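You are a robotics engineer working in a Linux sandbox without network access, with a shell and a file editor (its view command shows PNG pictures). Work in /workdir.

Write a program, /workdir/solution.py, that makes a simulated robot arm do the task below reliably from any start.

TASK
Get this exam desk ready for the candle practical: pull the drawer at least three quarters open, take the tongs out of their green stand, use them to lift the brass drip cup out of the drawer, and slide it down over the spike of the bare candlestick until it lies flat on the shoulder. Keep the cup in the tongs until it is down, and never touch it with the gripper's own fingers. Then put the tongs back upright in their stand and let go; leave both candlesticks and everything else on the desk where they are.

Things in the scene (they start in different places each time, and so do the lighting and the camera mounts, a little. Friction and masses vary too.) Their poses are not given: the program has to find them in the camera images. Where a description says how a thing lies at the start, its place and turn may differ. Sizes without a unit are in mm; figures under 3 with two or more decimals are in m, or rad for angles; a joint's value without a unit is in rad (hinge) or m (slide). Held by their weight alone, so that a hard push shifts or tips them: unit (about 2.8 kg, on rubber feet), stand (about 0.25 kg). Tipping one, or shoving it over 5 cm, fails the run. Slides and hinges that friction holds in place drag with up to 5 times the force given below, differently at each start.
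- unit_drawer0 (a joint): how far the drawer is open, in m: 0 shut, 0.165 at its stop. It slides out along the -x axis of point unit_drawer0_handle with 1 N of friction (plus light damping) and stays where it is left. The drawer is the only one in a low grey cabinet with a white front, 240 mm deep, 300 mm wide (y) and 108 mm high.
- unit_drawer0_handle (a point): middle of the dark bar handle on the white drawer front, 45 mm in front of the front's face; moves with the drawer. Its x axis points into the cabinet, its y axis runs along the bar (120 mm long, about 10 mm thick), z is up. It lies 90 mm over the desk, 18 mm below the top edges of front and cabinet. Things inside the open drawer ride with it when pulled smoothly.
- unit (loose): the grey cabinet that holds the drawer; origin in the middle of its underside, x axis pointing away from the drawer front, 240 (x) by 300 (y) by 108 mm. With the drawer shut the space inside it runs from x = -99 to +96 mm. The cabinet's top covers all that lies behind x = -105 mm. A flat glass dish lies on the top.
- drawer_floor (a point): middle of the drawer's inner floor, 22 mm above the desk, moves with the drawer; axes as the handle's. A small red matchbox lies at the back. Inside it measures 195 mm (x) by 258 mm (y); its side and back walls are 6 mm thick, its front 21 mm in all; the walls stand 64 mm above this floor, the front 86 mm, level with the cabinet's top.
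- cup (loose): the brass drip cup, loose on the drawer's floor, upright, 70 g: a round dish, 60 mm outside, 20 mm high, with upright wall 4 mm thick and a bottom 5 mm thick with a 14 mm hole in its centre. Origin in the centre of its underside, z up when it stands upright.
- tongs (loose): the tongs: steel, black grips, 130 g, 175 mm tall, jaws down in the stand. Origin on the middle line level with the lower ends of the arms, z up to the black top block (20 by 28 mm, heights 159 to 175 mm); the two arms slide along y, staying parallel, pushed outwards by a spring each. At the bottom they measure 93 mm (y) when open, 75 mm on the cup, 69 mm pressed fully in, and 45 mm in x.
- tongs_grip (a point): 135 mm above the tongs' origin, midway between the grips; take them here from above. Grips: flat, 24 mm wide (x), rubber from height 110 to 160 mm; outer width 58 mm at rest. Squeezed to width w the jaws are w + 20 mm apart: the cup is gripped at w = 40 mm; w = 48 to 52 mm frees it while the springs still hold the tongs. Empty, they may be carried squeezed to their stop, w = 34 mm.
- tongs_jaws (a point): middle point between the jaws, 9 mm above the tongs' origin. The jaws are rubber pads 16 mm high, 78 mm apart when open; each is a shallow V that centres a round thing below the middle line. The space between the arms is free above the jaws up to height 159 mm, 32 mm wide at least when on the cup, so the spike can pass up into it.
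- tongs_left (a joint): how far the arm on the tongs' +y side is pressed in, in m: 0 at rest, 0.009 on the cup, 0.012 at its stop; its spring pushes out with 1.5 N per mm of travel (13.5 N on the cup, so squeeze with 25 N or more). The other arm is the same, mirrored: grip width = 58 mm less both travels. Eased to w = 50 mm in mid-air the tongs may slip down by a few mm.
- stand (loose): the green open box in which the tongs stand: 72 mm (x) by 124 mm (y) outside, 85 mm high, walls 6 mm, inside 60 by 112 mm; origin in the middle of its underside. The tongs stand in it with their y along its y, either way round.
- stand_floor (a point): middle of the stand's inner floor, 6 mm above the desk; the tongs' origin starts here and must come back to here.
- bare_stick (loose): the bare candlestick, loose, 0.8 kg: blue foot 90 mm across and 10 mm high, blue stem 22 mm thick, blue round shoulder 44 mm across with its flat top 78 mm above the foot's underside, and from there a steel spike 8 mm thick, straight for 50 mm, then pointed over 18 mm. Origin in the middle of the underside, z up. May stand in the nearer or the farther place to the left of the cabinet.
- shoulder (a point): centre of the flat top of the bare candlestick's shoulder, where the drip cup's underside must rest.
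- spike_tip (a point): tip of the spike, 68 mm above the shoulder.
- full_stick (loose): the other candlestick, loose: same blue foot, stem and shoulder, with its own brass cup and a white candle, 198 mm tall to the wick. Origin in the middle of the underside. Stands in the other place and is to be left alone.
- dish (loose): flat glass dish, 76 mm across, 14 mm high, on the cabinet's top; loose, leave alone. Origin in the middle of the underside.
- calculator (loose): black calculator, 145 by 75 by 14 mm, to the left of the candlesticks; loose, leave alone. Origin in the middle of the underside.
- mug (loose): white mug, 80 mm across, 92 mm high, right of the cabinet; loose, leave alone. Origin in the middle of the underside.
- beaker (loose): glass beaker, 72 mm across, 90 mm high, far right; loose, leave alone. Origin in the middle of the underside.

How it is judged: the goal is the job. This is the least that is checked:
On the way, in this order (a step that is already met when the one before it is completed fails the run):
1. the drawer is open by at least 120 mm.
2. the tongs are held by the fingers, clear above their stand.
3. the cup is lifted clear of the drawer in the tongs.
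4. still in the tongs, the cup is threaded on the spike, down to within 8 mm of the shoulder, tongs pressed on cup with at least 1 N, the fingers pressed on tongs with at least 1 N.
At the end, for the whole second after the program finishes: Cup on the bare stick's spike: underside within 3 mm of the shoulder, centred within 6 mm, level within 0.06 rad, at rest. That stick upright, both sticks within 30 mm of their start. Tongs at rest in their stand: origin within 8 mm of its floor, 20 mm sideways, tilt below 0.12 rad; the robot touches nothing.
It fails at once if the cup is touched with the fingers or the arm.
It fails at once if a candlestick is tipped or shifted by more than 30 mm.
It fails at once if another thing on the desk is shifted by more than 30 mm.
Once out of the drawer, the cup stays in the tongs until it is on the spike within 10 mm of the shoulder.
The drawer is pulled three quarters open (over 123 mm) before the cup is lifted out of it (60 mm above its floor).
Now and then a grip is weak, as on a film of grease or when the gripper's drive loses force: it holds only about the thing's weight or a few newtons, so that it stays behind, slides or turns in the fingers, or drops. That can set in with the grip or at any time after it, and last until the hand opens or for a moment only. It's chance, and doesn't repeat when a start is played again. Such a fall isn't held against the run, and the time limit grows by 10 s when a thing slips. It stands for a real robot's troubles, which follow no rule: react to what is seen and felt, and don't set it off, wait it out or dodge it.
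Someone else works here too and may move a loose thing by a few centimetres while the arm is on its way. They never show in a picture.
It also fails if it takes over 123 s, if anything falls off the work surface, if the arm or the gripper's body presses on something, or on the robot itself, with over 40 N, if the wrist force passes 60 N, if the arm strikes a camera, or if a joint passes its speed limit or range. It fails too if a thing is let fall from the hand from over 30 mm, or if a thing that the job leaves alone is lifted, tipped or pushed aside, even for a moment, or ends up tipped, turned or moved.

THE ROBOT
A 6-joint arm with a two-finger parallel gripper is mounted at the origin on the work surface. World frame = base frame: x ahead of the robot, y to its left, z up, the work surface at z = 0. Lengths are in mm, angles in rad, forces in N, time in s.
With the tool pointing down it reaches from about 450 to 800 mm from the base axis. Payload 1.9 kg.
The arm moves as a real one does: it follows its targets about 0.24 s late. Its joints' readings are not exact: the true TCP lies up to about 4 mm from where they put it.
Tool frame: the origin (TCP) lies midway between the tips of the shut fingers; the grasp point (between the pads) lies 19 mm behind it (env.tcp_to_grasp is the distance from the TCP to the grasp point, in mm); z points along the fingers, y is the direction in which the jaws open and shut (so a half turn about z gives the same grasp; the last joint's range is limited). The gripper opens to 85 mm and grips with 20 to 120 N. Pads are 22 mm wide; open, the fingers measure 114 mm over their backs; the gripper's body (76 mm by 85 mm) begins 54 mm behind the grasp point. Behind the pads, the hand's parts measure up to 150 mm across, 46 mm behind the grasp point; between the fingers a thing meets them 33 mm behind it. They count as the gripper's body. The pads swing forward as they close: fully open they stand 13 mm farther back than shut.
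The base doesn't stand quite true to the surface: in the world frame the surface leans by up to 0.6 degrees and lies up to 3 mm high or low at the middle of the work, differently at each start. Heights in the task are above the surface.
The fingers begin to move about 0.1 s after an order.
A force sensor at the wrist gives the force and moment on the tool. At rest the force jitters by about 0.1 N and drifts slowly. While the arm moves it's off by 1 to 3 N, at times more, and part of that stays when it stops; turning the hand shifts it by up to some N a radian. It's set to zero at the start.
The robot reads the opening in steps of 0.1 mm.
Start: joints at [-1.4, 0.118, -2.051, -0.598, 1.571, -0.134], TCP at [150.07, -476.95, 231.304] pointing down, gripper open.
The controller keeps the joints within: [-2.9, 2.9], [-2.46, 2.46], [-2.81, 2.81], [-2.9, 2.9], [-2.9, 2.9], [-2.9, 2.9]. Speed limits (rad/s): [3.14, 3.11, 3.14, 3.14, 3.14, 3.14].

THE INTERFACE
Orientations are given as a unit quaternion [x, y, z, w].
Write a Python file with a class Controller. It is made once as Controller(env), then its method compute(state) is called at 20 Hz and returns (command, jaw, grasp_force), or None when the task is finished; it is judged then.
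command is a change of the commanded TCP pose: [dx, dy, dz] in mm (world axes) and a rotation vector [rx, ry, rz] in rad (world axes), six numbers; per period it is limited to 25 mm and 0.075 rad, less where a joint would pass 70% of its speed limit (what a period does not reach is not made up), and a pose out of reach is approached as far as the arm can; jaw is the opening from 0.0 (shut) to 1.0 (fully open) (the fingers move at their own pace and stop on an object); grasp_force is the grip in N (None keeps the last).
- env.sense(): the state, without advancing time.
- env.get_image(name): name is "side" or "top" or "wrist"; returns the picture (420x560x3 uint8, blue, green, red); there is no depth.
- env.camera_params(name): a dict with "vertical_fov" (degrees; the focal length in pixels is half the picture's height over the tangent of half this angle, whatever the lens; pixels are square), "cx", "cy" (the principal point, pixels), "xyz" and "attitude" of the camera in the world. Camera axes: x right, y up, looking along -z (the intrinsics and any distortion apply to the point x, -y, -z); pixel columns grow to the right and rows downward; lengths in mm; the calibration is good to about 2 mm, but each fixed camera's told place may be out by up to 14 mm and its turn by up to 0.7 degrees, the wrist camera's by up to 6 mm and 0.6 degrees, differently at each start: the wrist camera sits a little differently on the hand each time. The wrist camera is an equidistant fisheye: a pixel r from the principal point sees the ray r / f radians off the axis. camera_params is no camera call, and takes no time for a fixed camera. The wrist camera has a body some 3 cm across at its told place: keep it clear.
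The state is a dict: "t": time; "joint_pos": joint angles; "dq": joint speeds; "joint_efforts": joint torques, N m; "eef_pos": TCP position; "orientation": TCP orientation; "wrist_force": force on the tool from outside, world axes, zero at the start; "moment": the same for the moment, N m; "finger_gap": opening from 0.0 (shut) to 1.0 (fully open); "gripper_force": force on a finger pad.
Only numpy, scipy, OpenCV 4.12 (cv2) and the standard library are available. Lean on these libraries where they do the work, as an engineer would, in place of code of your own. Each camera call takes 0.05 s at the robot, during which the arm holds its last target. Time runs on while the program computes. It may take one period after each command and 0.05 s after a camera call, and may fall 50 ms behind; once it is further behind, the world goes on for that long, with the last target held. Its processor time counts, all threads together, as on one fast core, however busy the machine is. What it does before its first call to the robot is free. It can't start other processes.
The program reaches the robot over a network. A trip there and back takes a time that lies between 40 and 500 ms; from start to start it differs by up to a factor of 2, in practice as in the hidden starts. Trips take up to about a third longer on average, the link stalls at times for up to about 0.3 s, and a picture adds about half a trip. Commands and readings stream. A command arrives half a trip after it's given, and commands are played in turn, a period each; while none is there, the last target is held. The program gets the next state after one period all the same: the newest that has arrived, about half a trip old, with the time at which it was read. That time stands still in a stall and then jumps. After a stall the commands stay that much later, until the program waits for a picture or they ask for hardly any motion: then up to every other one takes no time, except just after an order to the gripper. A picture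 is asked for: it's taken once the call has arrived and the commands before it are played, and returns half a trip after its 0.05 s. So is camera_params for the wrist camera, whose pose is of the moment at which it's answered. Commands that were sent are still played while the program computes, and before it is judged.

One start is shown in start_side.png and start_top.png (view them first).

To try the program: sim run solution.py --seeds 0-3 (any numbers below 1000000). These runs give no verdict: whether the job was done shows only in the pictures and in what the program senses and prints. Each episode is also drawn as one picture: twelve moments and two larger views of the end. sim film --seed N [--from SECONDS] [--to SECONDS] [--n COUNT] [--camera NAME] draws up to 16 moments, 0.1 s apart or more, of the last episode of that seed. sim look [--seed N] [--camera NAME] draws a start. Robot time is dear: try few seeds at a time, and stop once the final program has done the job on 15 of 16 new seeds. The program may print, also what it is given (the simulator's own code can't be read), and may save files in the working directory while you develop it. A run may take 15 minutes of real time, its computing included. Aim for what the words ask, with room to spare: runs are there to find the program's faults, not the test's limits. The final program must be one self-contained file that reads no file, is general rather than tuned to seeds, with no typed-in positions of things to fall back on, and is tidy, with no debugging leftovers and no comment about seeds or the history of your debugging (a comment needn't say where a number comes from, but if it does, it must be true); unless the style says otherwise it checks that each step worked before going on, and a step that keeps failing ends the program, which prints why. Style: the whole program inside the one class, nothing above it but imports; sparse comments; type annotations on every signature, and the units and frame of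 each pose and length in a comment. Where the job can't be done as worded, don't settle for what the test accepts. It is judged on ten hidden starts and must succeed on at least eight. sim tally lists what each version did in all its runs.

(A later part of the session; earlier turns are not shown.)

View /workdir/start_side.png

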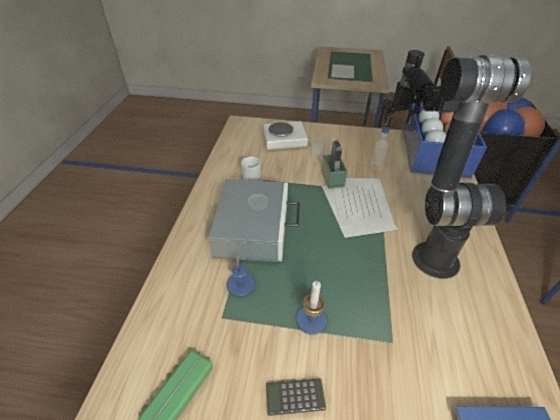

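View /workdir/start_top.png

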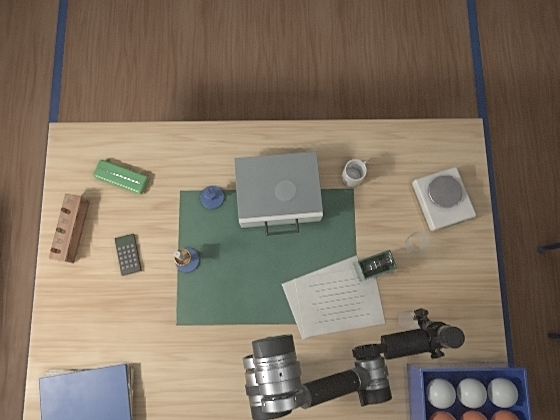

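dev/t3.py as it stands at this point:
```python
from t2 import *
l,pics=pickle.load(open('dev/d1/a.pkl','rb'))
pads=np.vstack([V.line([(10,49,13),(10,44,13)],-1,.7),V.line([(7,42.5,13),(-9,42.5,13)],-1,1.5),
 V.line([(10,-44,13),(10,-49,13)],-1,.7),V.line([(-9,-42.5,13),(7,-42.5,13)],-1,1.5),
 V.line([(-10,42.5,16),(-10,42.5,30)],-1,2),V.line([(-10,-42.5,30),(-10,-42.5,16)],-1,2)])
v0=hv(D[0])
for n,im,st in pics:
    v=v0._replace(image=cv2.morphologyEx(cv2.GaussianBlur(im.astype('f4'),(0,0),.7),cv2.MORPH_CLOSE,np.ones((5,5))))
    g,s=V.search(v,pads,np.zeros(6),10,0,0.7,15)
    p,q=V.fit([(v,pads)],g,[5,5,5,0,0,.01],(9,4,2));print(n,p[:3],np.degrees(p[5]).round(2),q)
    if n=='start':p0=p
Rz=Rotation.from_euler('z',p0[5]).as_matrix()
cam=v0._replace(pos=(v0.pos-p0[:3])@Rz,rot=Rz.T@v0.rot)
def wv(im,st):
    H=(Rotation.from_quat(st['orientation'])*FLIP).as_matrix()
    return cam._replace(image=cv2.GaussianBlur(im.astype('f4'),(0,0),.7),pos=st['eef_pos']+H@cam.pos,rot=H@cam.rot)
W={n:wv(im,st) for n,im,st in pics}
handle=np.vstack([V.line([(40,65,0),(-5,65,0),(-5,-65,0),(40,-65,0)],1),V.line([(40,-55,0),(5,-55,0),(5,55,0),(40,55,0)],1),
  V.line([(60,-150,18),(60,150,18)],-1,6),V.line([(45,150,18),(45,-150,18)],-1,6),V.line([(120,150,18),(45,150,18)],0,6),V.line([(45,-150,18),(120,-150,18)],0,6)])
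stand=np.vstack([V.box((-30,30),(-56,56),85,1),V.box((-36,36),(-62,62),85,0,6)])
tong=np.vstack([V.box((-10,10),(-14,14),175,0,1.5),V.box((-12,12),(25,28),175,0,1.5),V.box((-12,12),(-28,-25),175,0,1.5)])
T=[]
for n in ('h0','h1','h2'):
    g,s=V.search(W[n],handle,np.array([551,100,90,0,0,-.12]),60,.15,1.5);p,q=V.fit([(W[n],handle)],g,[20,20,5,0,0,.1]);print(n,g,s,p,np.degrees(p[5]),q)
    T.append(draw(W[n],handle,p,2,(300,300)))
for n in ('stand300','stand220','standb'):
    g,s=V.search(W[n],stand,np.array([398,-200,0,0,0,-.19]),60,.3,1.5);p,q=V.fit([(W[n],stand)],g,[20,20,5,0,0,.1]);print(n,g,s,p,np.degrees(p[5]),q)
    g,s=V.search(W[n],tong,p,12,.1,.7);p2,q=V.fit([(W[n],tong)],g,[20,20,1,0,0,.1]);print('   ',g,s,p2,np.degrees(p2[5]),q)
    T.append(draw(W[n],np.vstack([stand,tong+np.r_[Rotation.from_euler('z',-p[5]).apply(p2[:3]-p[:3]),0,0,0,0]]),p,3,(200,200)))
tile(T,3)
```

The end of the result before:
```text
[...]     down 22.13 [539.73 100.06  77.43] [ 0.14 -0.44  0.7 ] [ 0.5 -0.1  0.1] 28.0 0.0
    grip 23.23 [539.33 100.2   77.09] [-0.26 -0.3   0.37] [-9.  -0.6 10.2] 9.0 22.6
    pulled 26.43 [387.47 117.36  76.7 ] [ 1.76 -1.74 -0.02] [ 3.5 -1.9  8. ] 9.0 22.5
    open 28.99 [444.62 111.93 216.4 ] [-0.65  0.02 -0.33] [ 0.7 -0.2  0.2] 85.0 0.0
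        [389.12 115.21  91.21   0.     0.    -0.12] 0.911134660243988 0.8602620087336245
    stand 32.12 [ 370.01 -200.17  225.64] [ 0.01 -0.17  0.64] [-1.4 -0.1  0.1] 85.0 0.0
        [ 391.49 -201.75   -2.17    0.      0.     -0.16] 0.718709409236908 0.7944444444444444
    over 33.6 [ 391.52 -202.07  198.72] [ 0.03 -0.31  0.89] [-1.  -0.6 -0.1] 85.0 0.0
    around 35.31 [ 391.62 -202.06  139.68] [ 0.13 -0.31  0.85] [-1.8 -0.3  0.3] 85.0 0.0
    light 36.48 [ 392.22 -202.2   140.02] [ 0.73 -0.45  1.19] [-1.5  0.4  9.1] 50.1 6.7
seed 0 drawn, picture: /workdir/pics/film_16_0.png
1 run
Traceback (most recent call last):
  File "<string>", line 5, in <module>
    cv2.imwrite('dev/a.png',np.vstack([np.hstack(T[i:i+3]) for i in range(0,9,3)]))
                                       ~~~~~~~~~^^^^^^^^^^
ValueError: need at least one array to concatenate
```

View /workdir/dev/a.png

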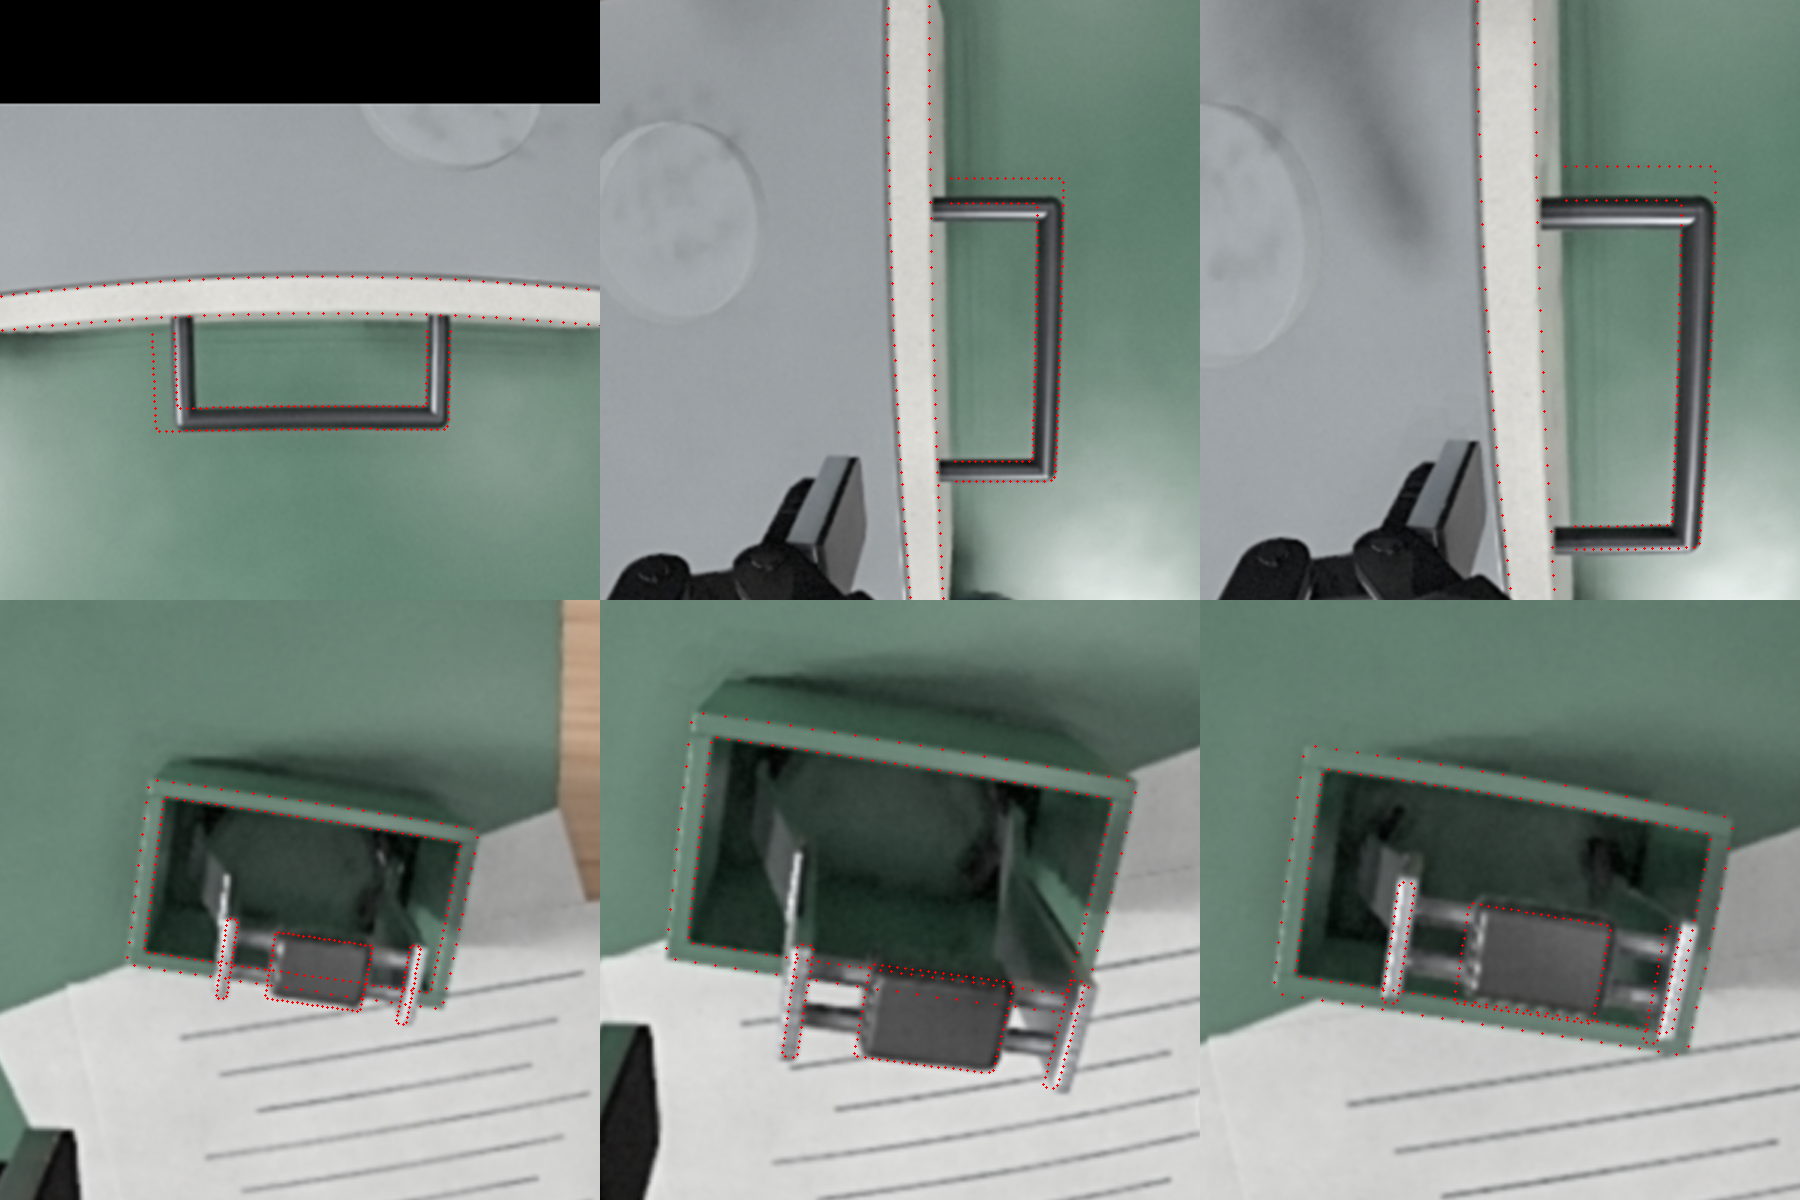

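```bash
cd /workdir; python3 -c "
import pickle,cv2,numpy as np
np.set_printoptions(precision=2,suppress=True,linewidth=200)
l,p=pickle.load(open('dev/d1/b.pkl','rb'))
T=[x[1] for x in p if x[0] in 'grip pulled open over around light'.split()]
cv2.imwrite('dev/a.png',np.vstack([np.hstack(T[i:i+3]) for i in range(0,6,3)]))
d=np.array([np.abs(s['dq']).max() for s in l]);i=d.argmax();print(l[i]['t'],l[i]['dq'])
for s in l[-16:]:print(s['t'],s['finger_gap']*85,s['gripper_force'],s['wrist_force'])
"; sim film --seed 0 --from 36 --to 37.6 --n 12 --camera wrist
```

View /workdir/dev/a.png

```text
30.8667 [-0.64 -0.06 -0.02  0.04 -0.   -1.87]
34.7583 85.03583138173302 0.0 [-0.51 -0.26  0.17]
34.8083 85.03583138173302 0.0 [-1.09  0.04 -0.28]
35.375 85.03583138173302 0.0 [-1.14 -0.35 -0.13]
35.425 85.03583138173302 0.0 [-1.31 -0.73  0.04]
35.475 85.03583138173302 0.0 [-1.67 -0.26 -0.19]
35.525 85.03583138173302 0.0 [-1.27 -0.54  0.17]
35.5667 85.03583138173302 0.0 [-1.39 -0.46  0.06]
35.6167 85.03583138173302 0.0 [-1.42 -0.47 -0.04]
35.6833 85.03583138173302 0.0 [-1.42 -0.63 -0.22]
35.7333 83.67822014051522 0.0 [-1.14 -0.61  0.15]
35.7583 80.59274004683841 0.0 [-1.12 -0.39  0.07]
35.8083 74.05152224824357 0.0 [-1.09 -0.29  0.07]
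35.8667 65.90585480093677 0.0 [-1.21 -0.35  0.  ]
35.9167 58.747540983606555 0.33743186853826046 [-1.76 -1.42  1.12]
35.9667 51.589227166276345 6.037415899336338 [-1.4  -0.   12.68]
36.0167 50.23161592505855 6.607350669801235 [-1.97  0.29  8.63]
picture: /workdir/pics/part_0_0.png
```

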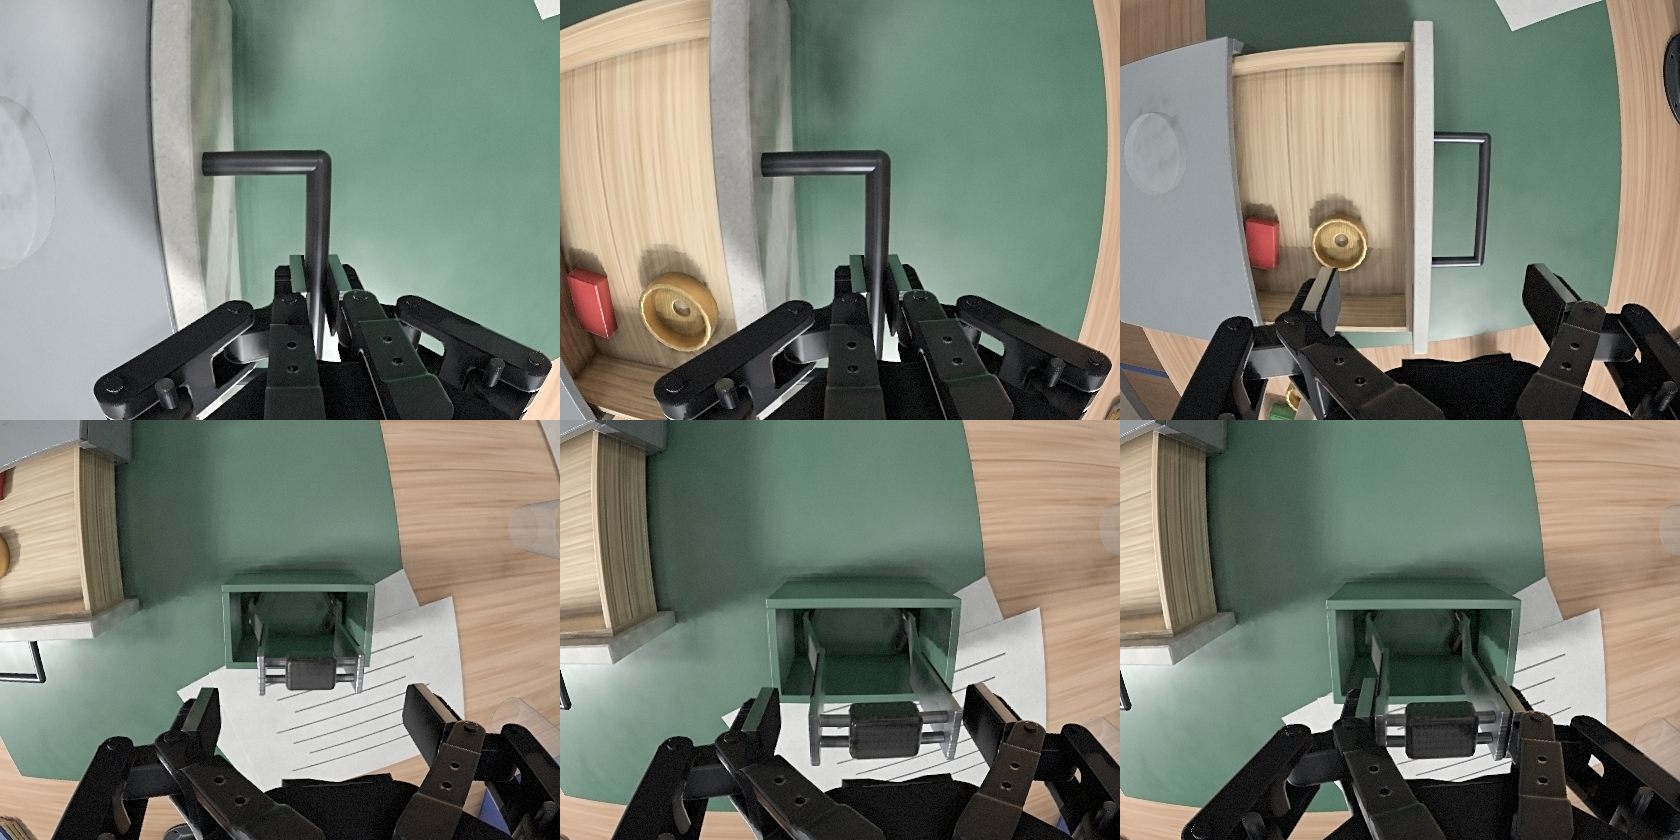

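View /workdir/pics/part_0_0.png

```bash
cd /workdir; python3 -c "
import pickle,cv2,numpy as np
l,p=pickle.load(open('dev/d1/b.pkl','rb'))
T=[cv2.resize((255*(x[1][180:420,180:440]/255)**.6).astype('u1'),None,fx=3.4,fy=3.4,interpolation=cv2.INTER_CUBIC) for x in p if x[0] in 'grip light'.split()]
cv2.imwrite('dev/a.png',np.hstack(T))"
```

View /workdir/dev/a.png

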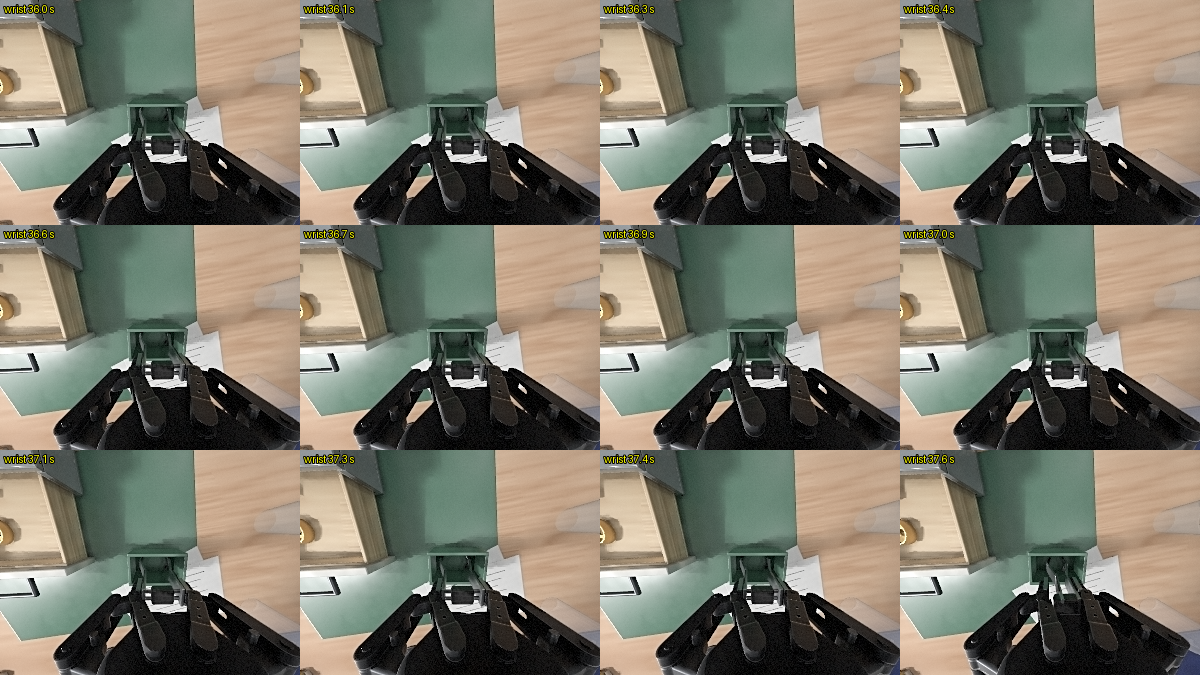

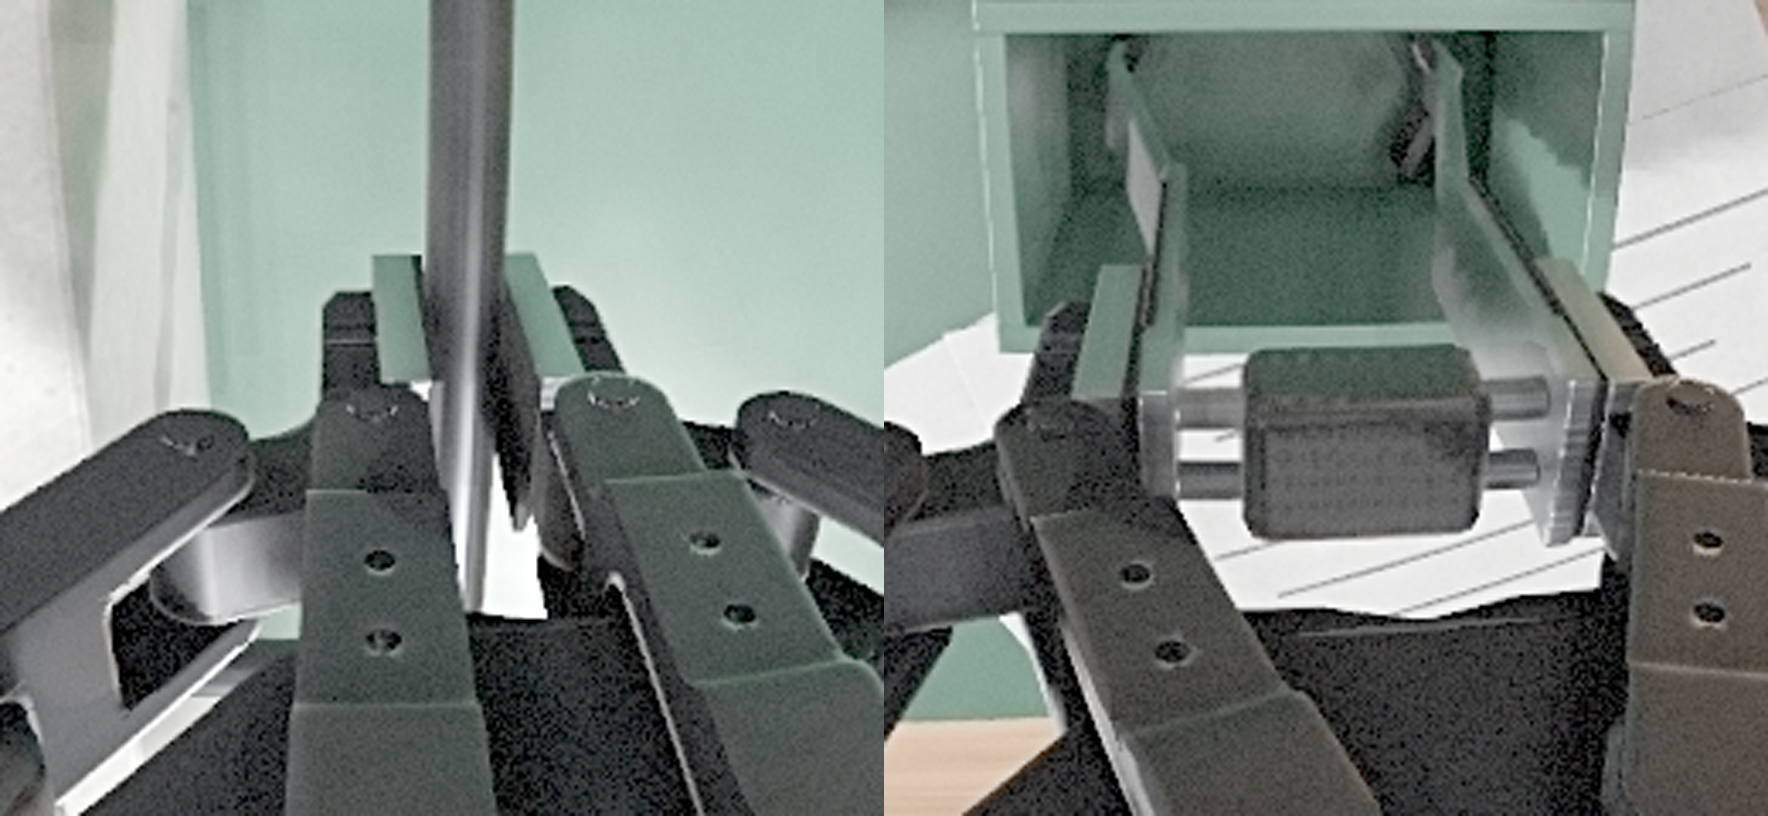

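```bash
cd /workdir; sim film --seed 0 --from 37.28 --to 37.58 --n 4 --camera wrist;  sim film --seed 0 --from 37.28 --to 37.58 --n 4 --camera side; python3 -c "
import cv2,glob,numpy as np
fs=sorted(glob.glob('pics/part*'));print(fs,[cv2.imread(f).shape for f in fs])
a=cv2.imread(fs[-2]);b=cv2.imread(fs[-1])
h,w=a.shape[:2]
cv2.imwrite('dev/a.png',cv2.resize((255*(np.vstack([a,b])/255)**.6).astype('u1'),None,fx=1.6,fy=1.6,interpolation=cv2.INTER_CUBIC))"
```

View /workdir/dev/a.png

```text
picture: /workdir/pics/part_1_0.png
picture: /workdir/pics/part_2_0.png
['pics/part_0_0.png', 'pics/part_1_0.png', 'pics/part_2_0.png'] [(675, 1200, 3), (900, 1200, 3), (900, 1200, 3)]
```

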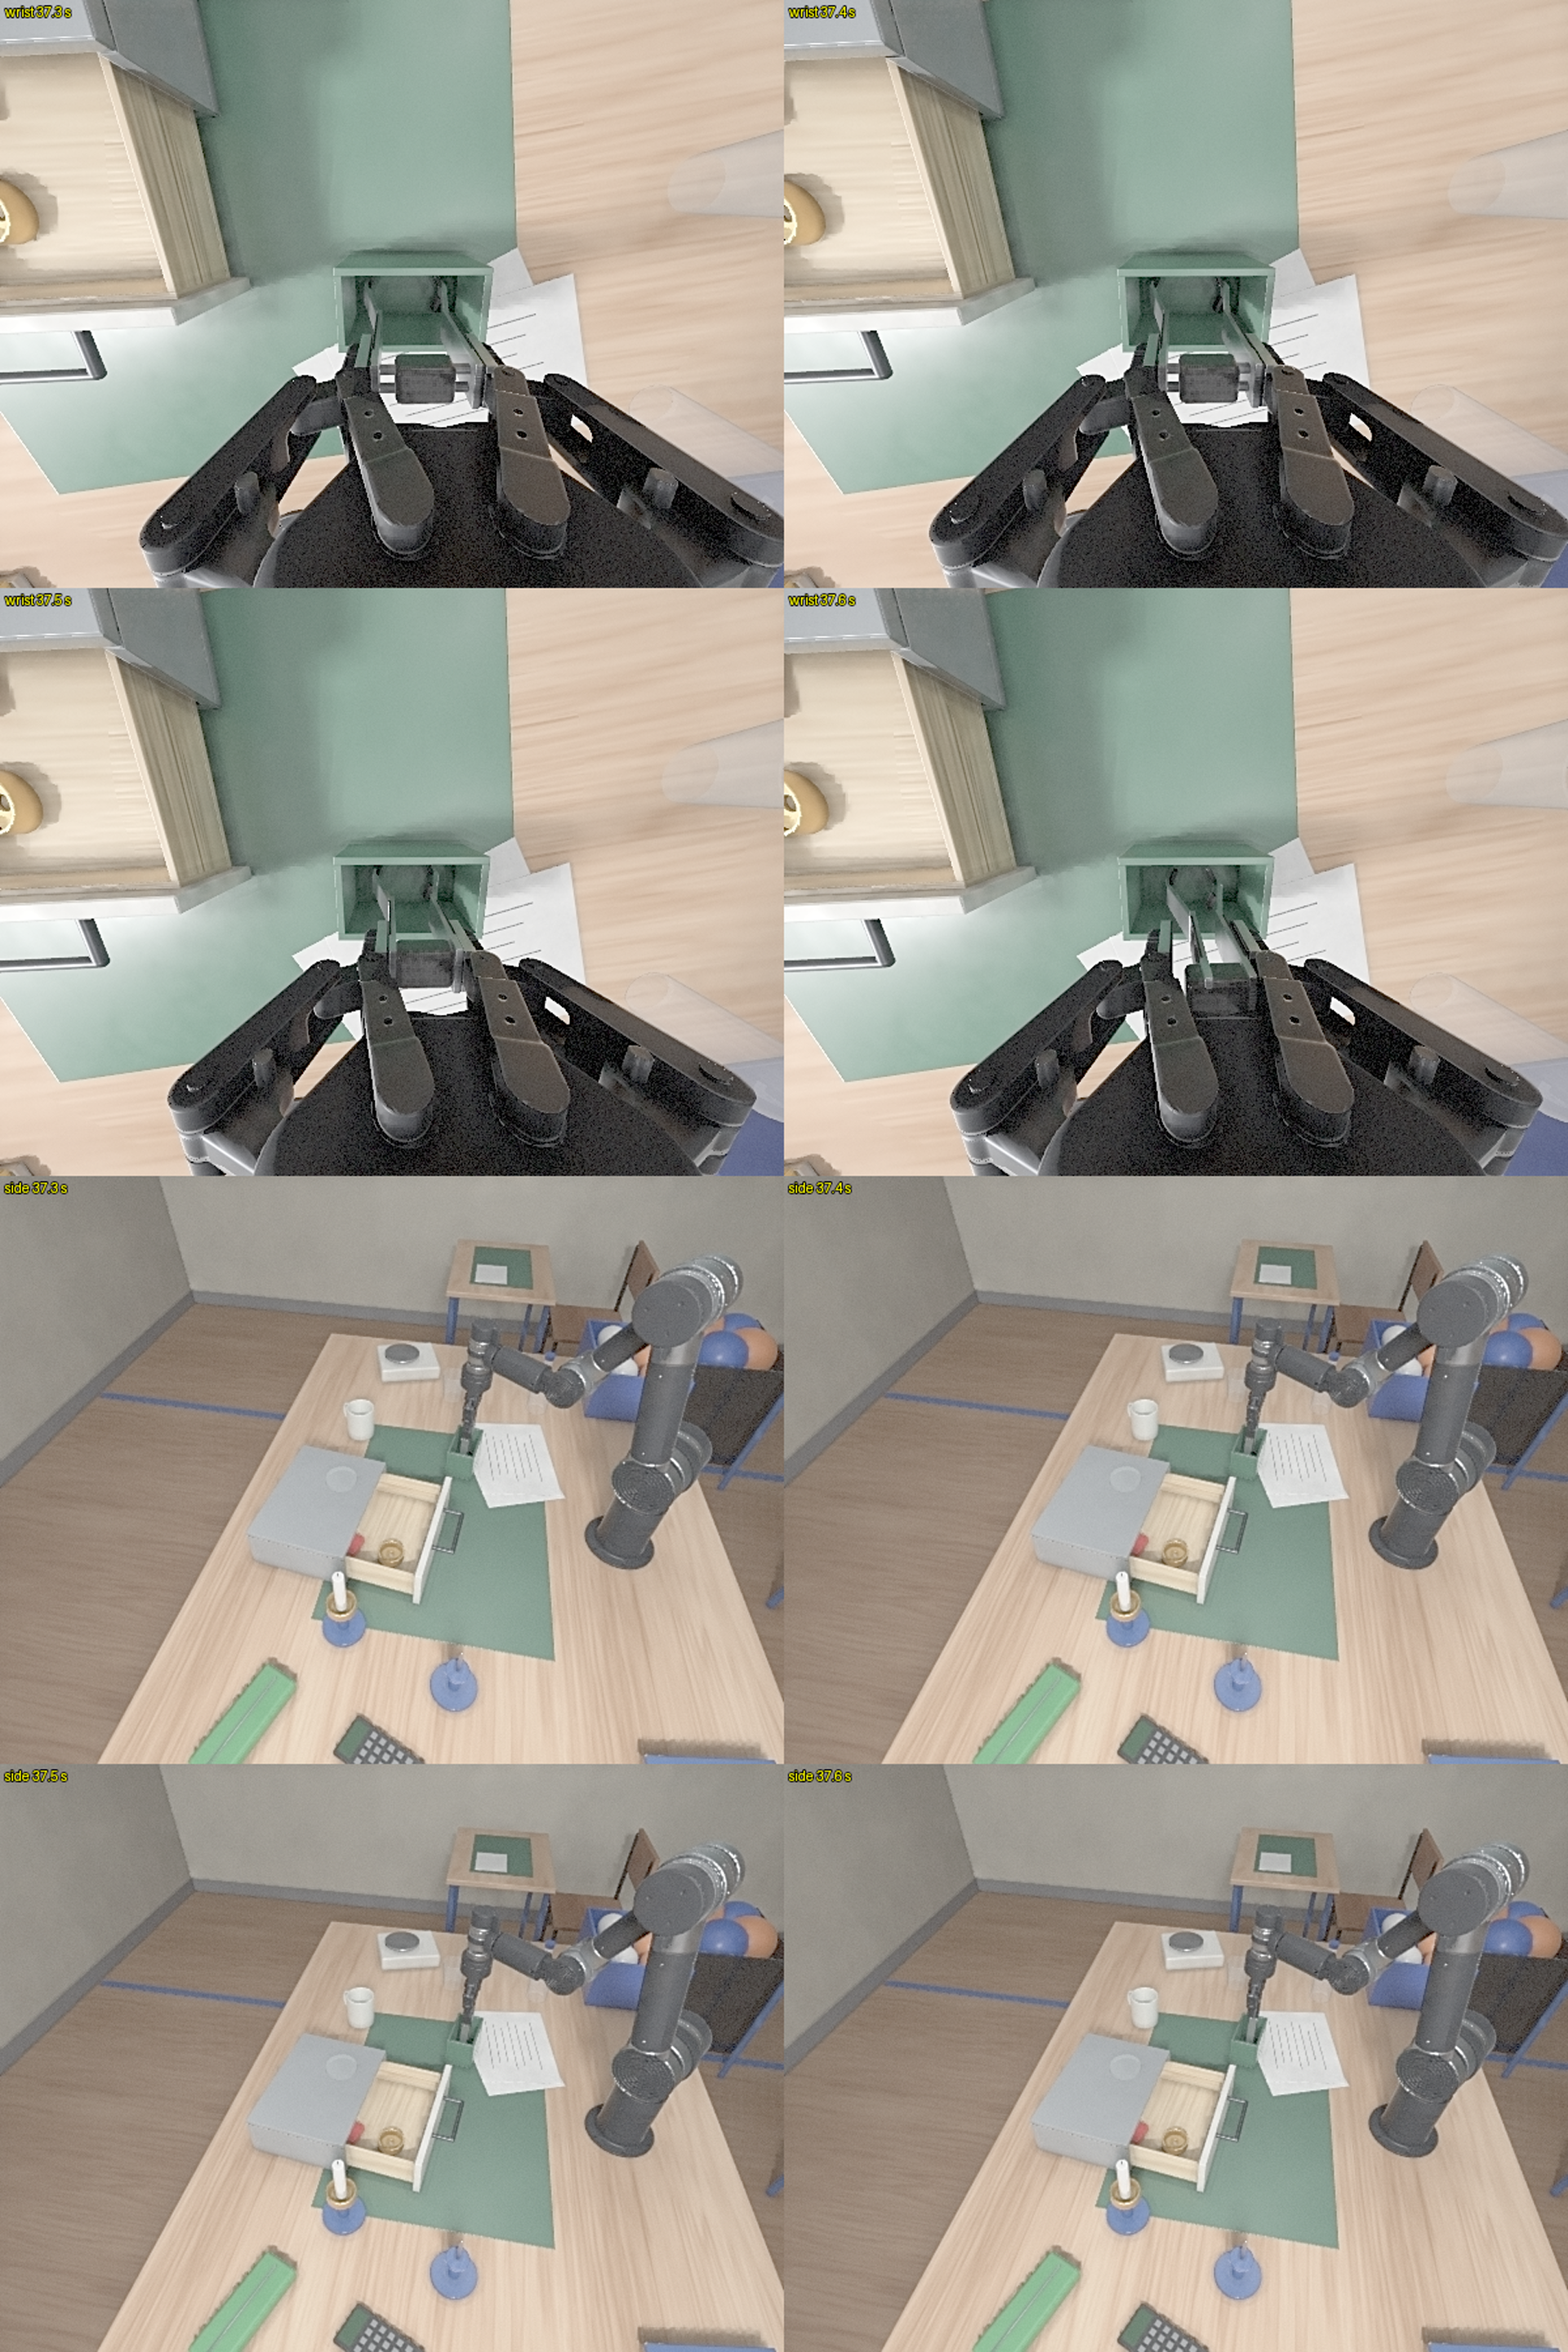

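```bash
cd /workdir; cat > dev/t4.py <<'E'
exec(open('dev/t3.py').read().split("handle=")[0].replace("a.pkl","b.pkl").replace("print(n,p[:3],np.degrees(p[5]).round(2),q)","pass").replace("if n=='start'","if n=='cal1'"))
def HM(py=55.5,r=4.7,fx=45,fz=18,ft=15):
    return np.vstack([V.line([(35,py+r,0),(0,py+r,0)],1),V.line([(-r,py,0),(-r,-py,0)],1),V.line([(0,-py-r,0),(35,-py-r,0)],1),
      V.line([(35,-py+r,0),(8,-py+r,0)],1),V.line([(r,-48,0),(r,48,0)],1),V.line([(8,py-r,0),(35,py-r,0)],1),
      V.line([(fx+ft,-150,fz),(fx+ft,150,fz)],1,6),V.line([(120,150,fz),(65,150,fz)],0,6),V.line([(65,-150,fz),(120,-150,fz)],0,6)])
names=['cal%d'%i for i in range(7)]
S={n:st for n,im,st in pics}
h0=np.array([539.6,100.5,87,0,0,-.12]);T=[]
m=HM();F=[]
for n in names:
    p,q=V.fit([(W[n],m)],h0,[20,20,5,0,0,.1]);print(n,p,q);F.append(V.edge_points(W[n],m,p,2));T.append(draw(W[n],m,p,2,(220,220)))
tile(T,4)
def res(x):
    o=[];m=HM(*x[12:17]*[1,1,1,1,1]+[55.5,4.7,45,18,15])
    for n,(g,at,nr) in zip(names,F):
        H=(Rotation.from_quat(S[n]['orientation'])*FLIP).as_matrix()
        v=cam._replace(pos=S[n]['eef_pos']+H@(cam.pos+x[:3]),rot=H@Rotation.from_rotvec(x[3:6]/57.3).as_matrix()@cam.rot)
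        o.append(((V.project(v,V.place(h0+x[6:12]*[1,1,1,1/57.3,1/57.3,1/57.3],m[:,:3]))-at)*nr).sum(1)[g])
    return np.r_[np.concatenate(o),x[12:]*.3]
n0=len(m)
_l=V.line
r=None
try: r=least_squares(res,np.zeros(17),loss='cauchy',f_scale=.3)
except Exception as e: print(e)
x=r.x;print('cam',x[:6],'obj',x[6:12],'shape',x[12:],np.median(np.abs(r.fun)))
c2=cam._replace(pos=cam.pos+x[:3],rot=Rotation.from_rotvec(x[3:6]/57.3).as_matrix()@cam.rot)
print('pad pose seen by BA cam',V.fit([(c2._replace(image=cv2.morphologyEx(W['cal1'].image,cv2.MORPH_CLOSE,np.ones((5,5)))),pads)],np.zeros(6),[5,5,5,0,0,.01],(9,4,2)))
print('BA cam - told',c2.pos-v0.pos,Rotation.from_matrix(c2.rot@v0.rot.T).as_rotvec(True))
E
sed -i 's/m=HM(\*x\[12:17\]\*\[1,1,1,1,1\]+\[55.5,4.7,45,18,15\])/m=HM()+sum(x[12+i]*(HM(*(B+.01*np.eye(5)[i]))-HM())*100 for i in range(5))/; s/^names=/B=np.array([55.5,4.7,45,18,15]);names=/' dev/t4.py; python3 dev/t4.py
```

View /workdir/dev/a.png

```text
cal0 [538.15 100.01  93.4    0.     0.    -0.12] 0.7597765363128491
cal1 [539.08 100.88  91.07   0.     0.    -0.12] 0.6089385474860335
cal2 [539.49 100.08  90.42   0.     0.    -0.12] 0.5139664804469274
cal3 [540.16 102.37  96.36   0.     0.    -0.12] 0.776536312849162
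cal4 [539.97  99.65  95.73   0.     0.    -0.12] 0.7877094972067039
cal5 [540.92 100.76  94.42   0.     0.    -0.12] 0.8435754189944135
cal6 [539.67 100.45  88.92   0.     0.    -0.11] 0.6759776536312849
cam [-0.52  2.67  2.03 -0.63 -0.26  0.51] obj [-0.61 -0.34  4.59  0.2   0.08  0.59] shape [-0.11  0.24  0.71 -0.23  0.71] 0.18553999482635564
pad pose seen by BA cam (array([0.22, 0.55, 2.05, 0.  , 0.  , 0.  ]), 0.84)
BA cam - told [ 2.81  3.47 -1.15] [-0.62 -0.26  0.06]
```

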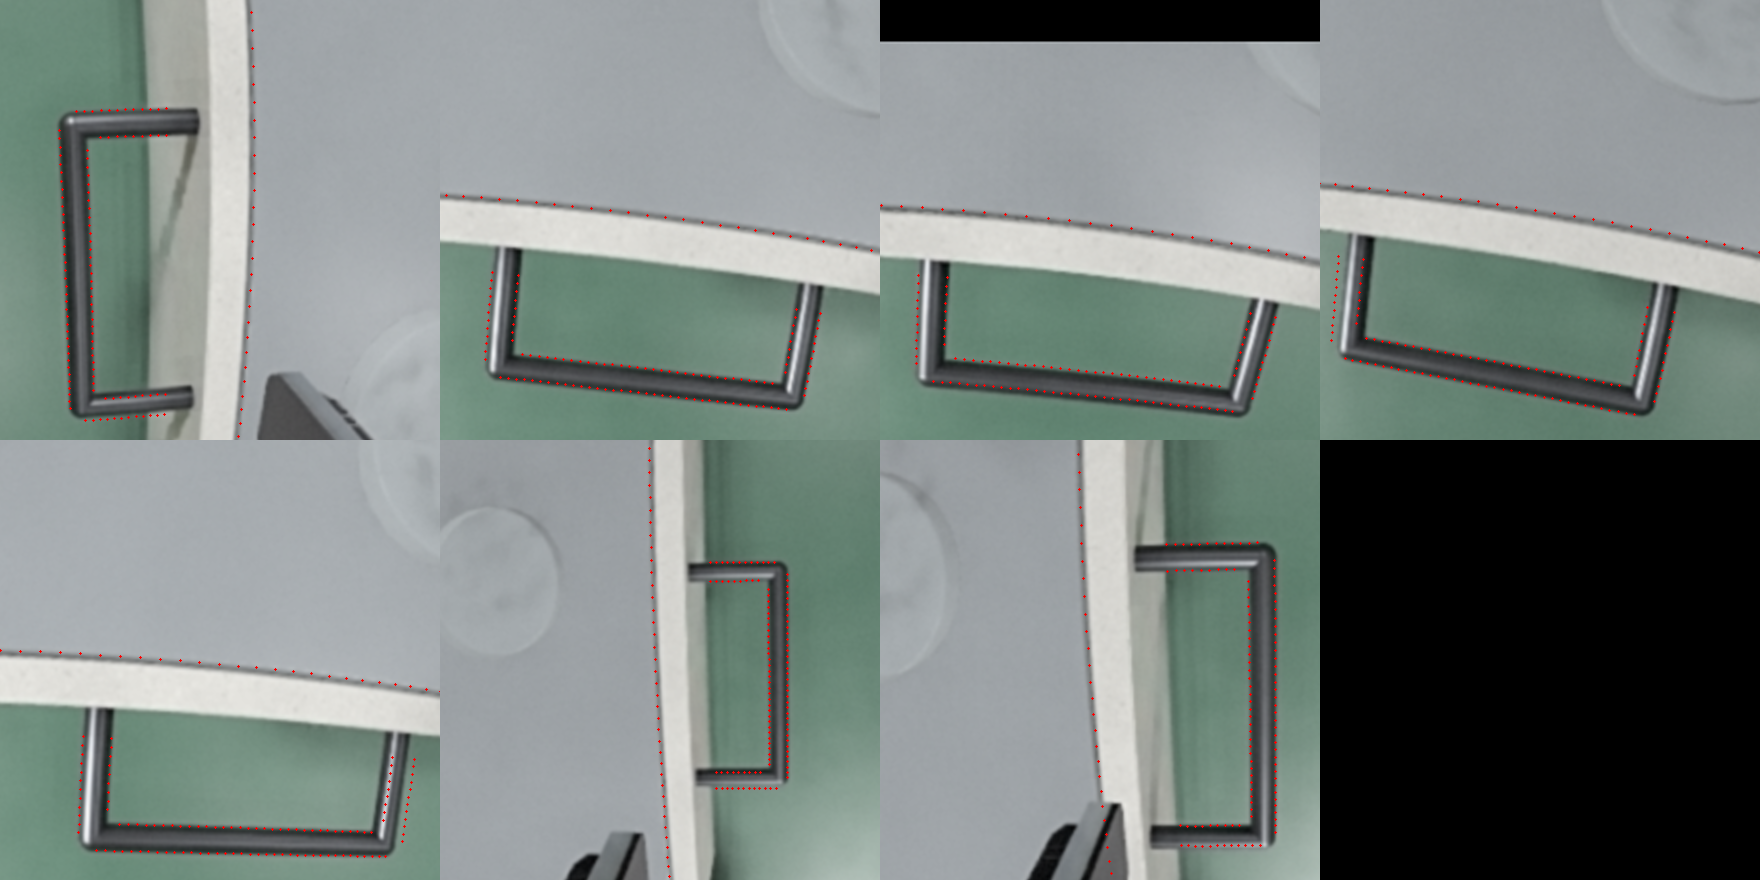

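```bash
cd /workdir; python3 - <<'E'
s=open('dev/t4.py').read()
s=s.replace("(fx+ft,150,fz)],1,6)","(fx+ft,150,fz)],-1,6)").replace("py=55.5,r=4.7","py=55,r=4.7").replace("[55.5,4.7","[55,4.7").replace("h0=np.array([539.6,100.5,87,","h0=np.array([539.6,100.5,90,")
s=s.replace("x=r.x;print","""for it in range(3):
    x=r.x;m=HM()+sum(x[12+i]*(HM(*(B+.01*np.eye(5)[i]))-HM())*100 for i in range(5));F=[];T=[]
    for n in names:
        H=(Rotation.from_quat(S[n]['orientation'])*FLIP).as_matrix()
        v=W[n]._replace(pos=S[n]['eef_pos']+H@(cam.pos+x[:3]),rot=H@Rotation.from_rotvec(x[3:6]/57.3).as_matrix()@cam.rot)
        pp=h0+x[6:12]*[1,1,1,1/57.3,1/57.3,1/57.3]
        F.append(V.edge_points(v,m,pp,2.5));T.append(draw(v,m,pp,2,(220,220)))
    r=least_squares(res,x,loss='cauchy',f_scale=.3)
tile(T,4)
x=r.x;print""")
open('dev/t4.py','w').write(s)
E
python3 dev/t4.py
```

```text
cal0 [538.33  99.92  87.98   0.     0.    -0.12] 0.8379888268156425
cal1 [538.03 100.84  89.27   0.     0.    -0.12] 0.7541899441340782
cal2 [537.76 100.46  90.99   0.     0.    -0.12] 0.7318435754189944
cal3 [537.91 101.42  90.34   0.     0.    -0.12] 0.7374301675977654
cal4 [538.12 100.25  88.72   0.     0.    -0.12] 0.8547486033519553
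cal5 [540.53 100.71  85.33   0.     0.    -0.12] 0.8715083798882681
cal6 [539.49 100.62  87.27   0.     0.    -0.12] 0.8156424581005587
cam [-0.57  2.39  2.18 -0.58 -0.19  0.48] obj [-0.63 -0.3   3.04  0.21  0.67  0.45] shape [ 0.2   0.23 -0.51 -0.5  -0.51] 0.16560541256110323
pad pose seen by BA cam (array([0.01, 0.41, 2.29, 0.  , 0.  , 0.  ]), 0.86)
BA cam - told [ 2.76  3.2  -1.  ] [-0.58 -0.19  0.03]
```

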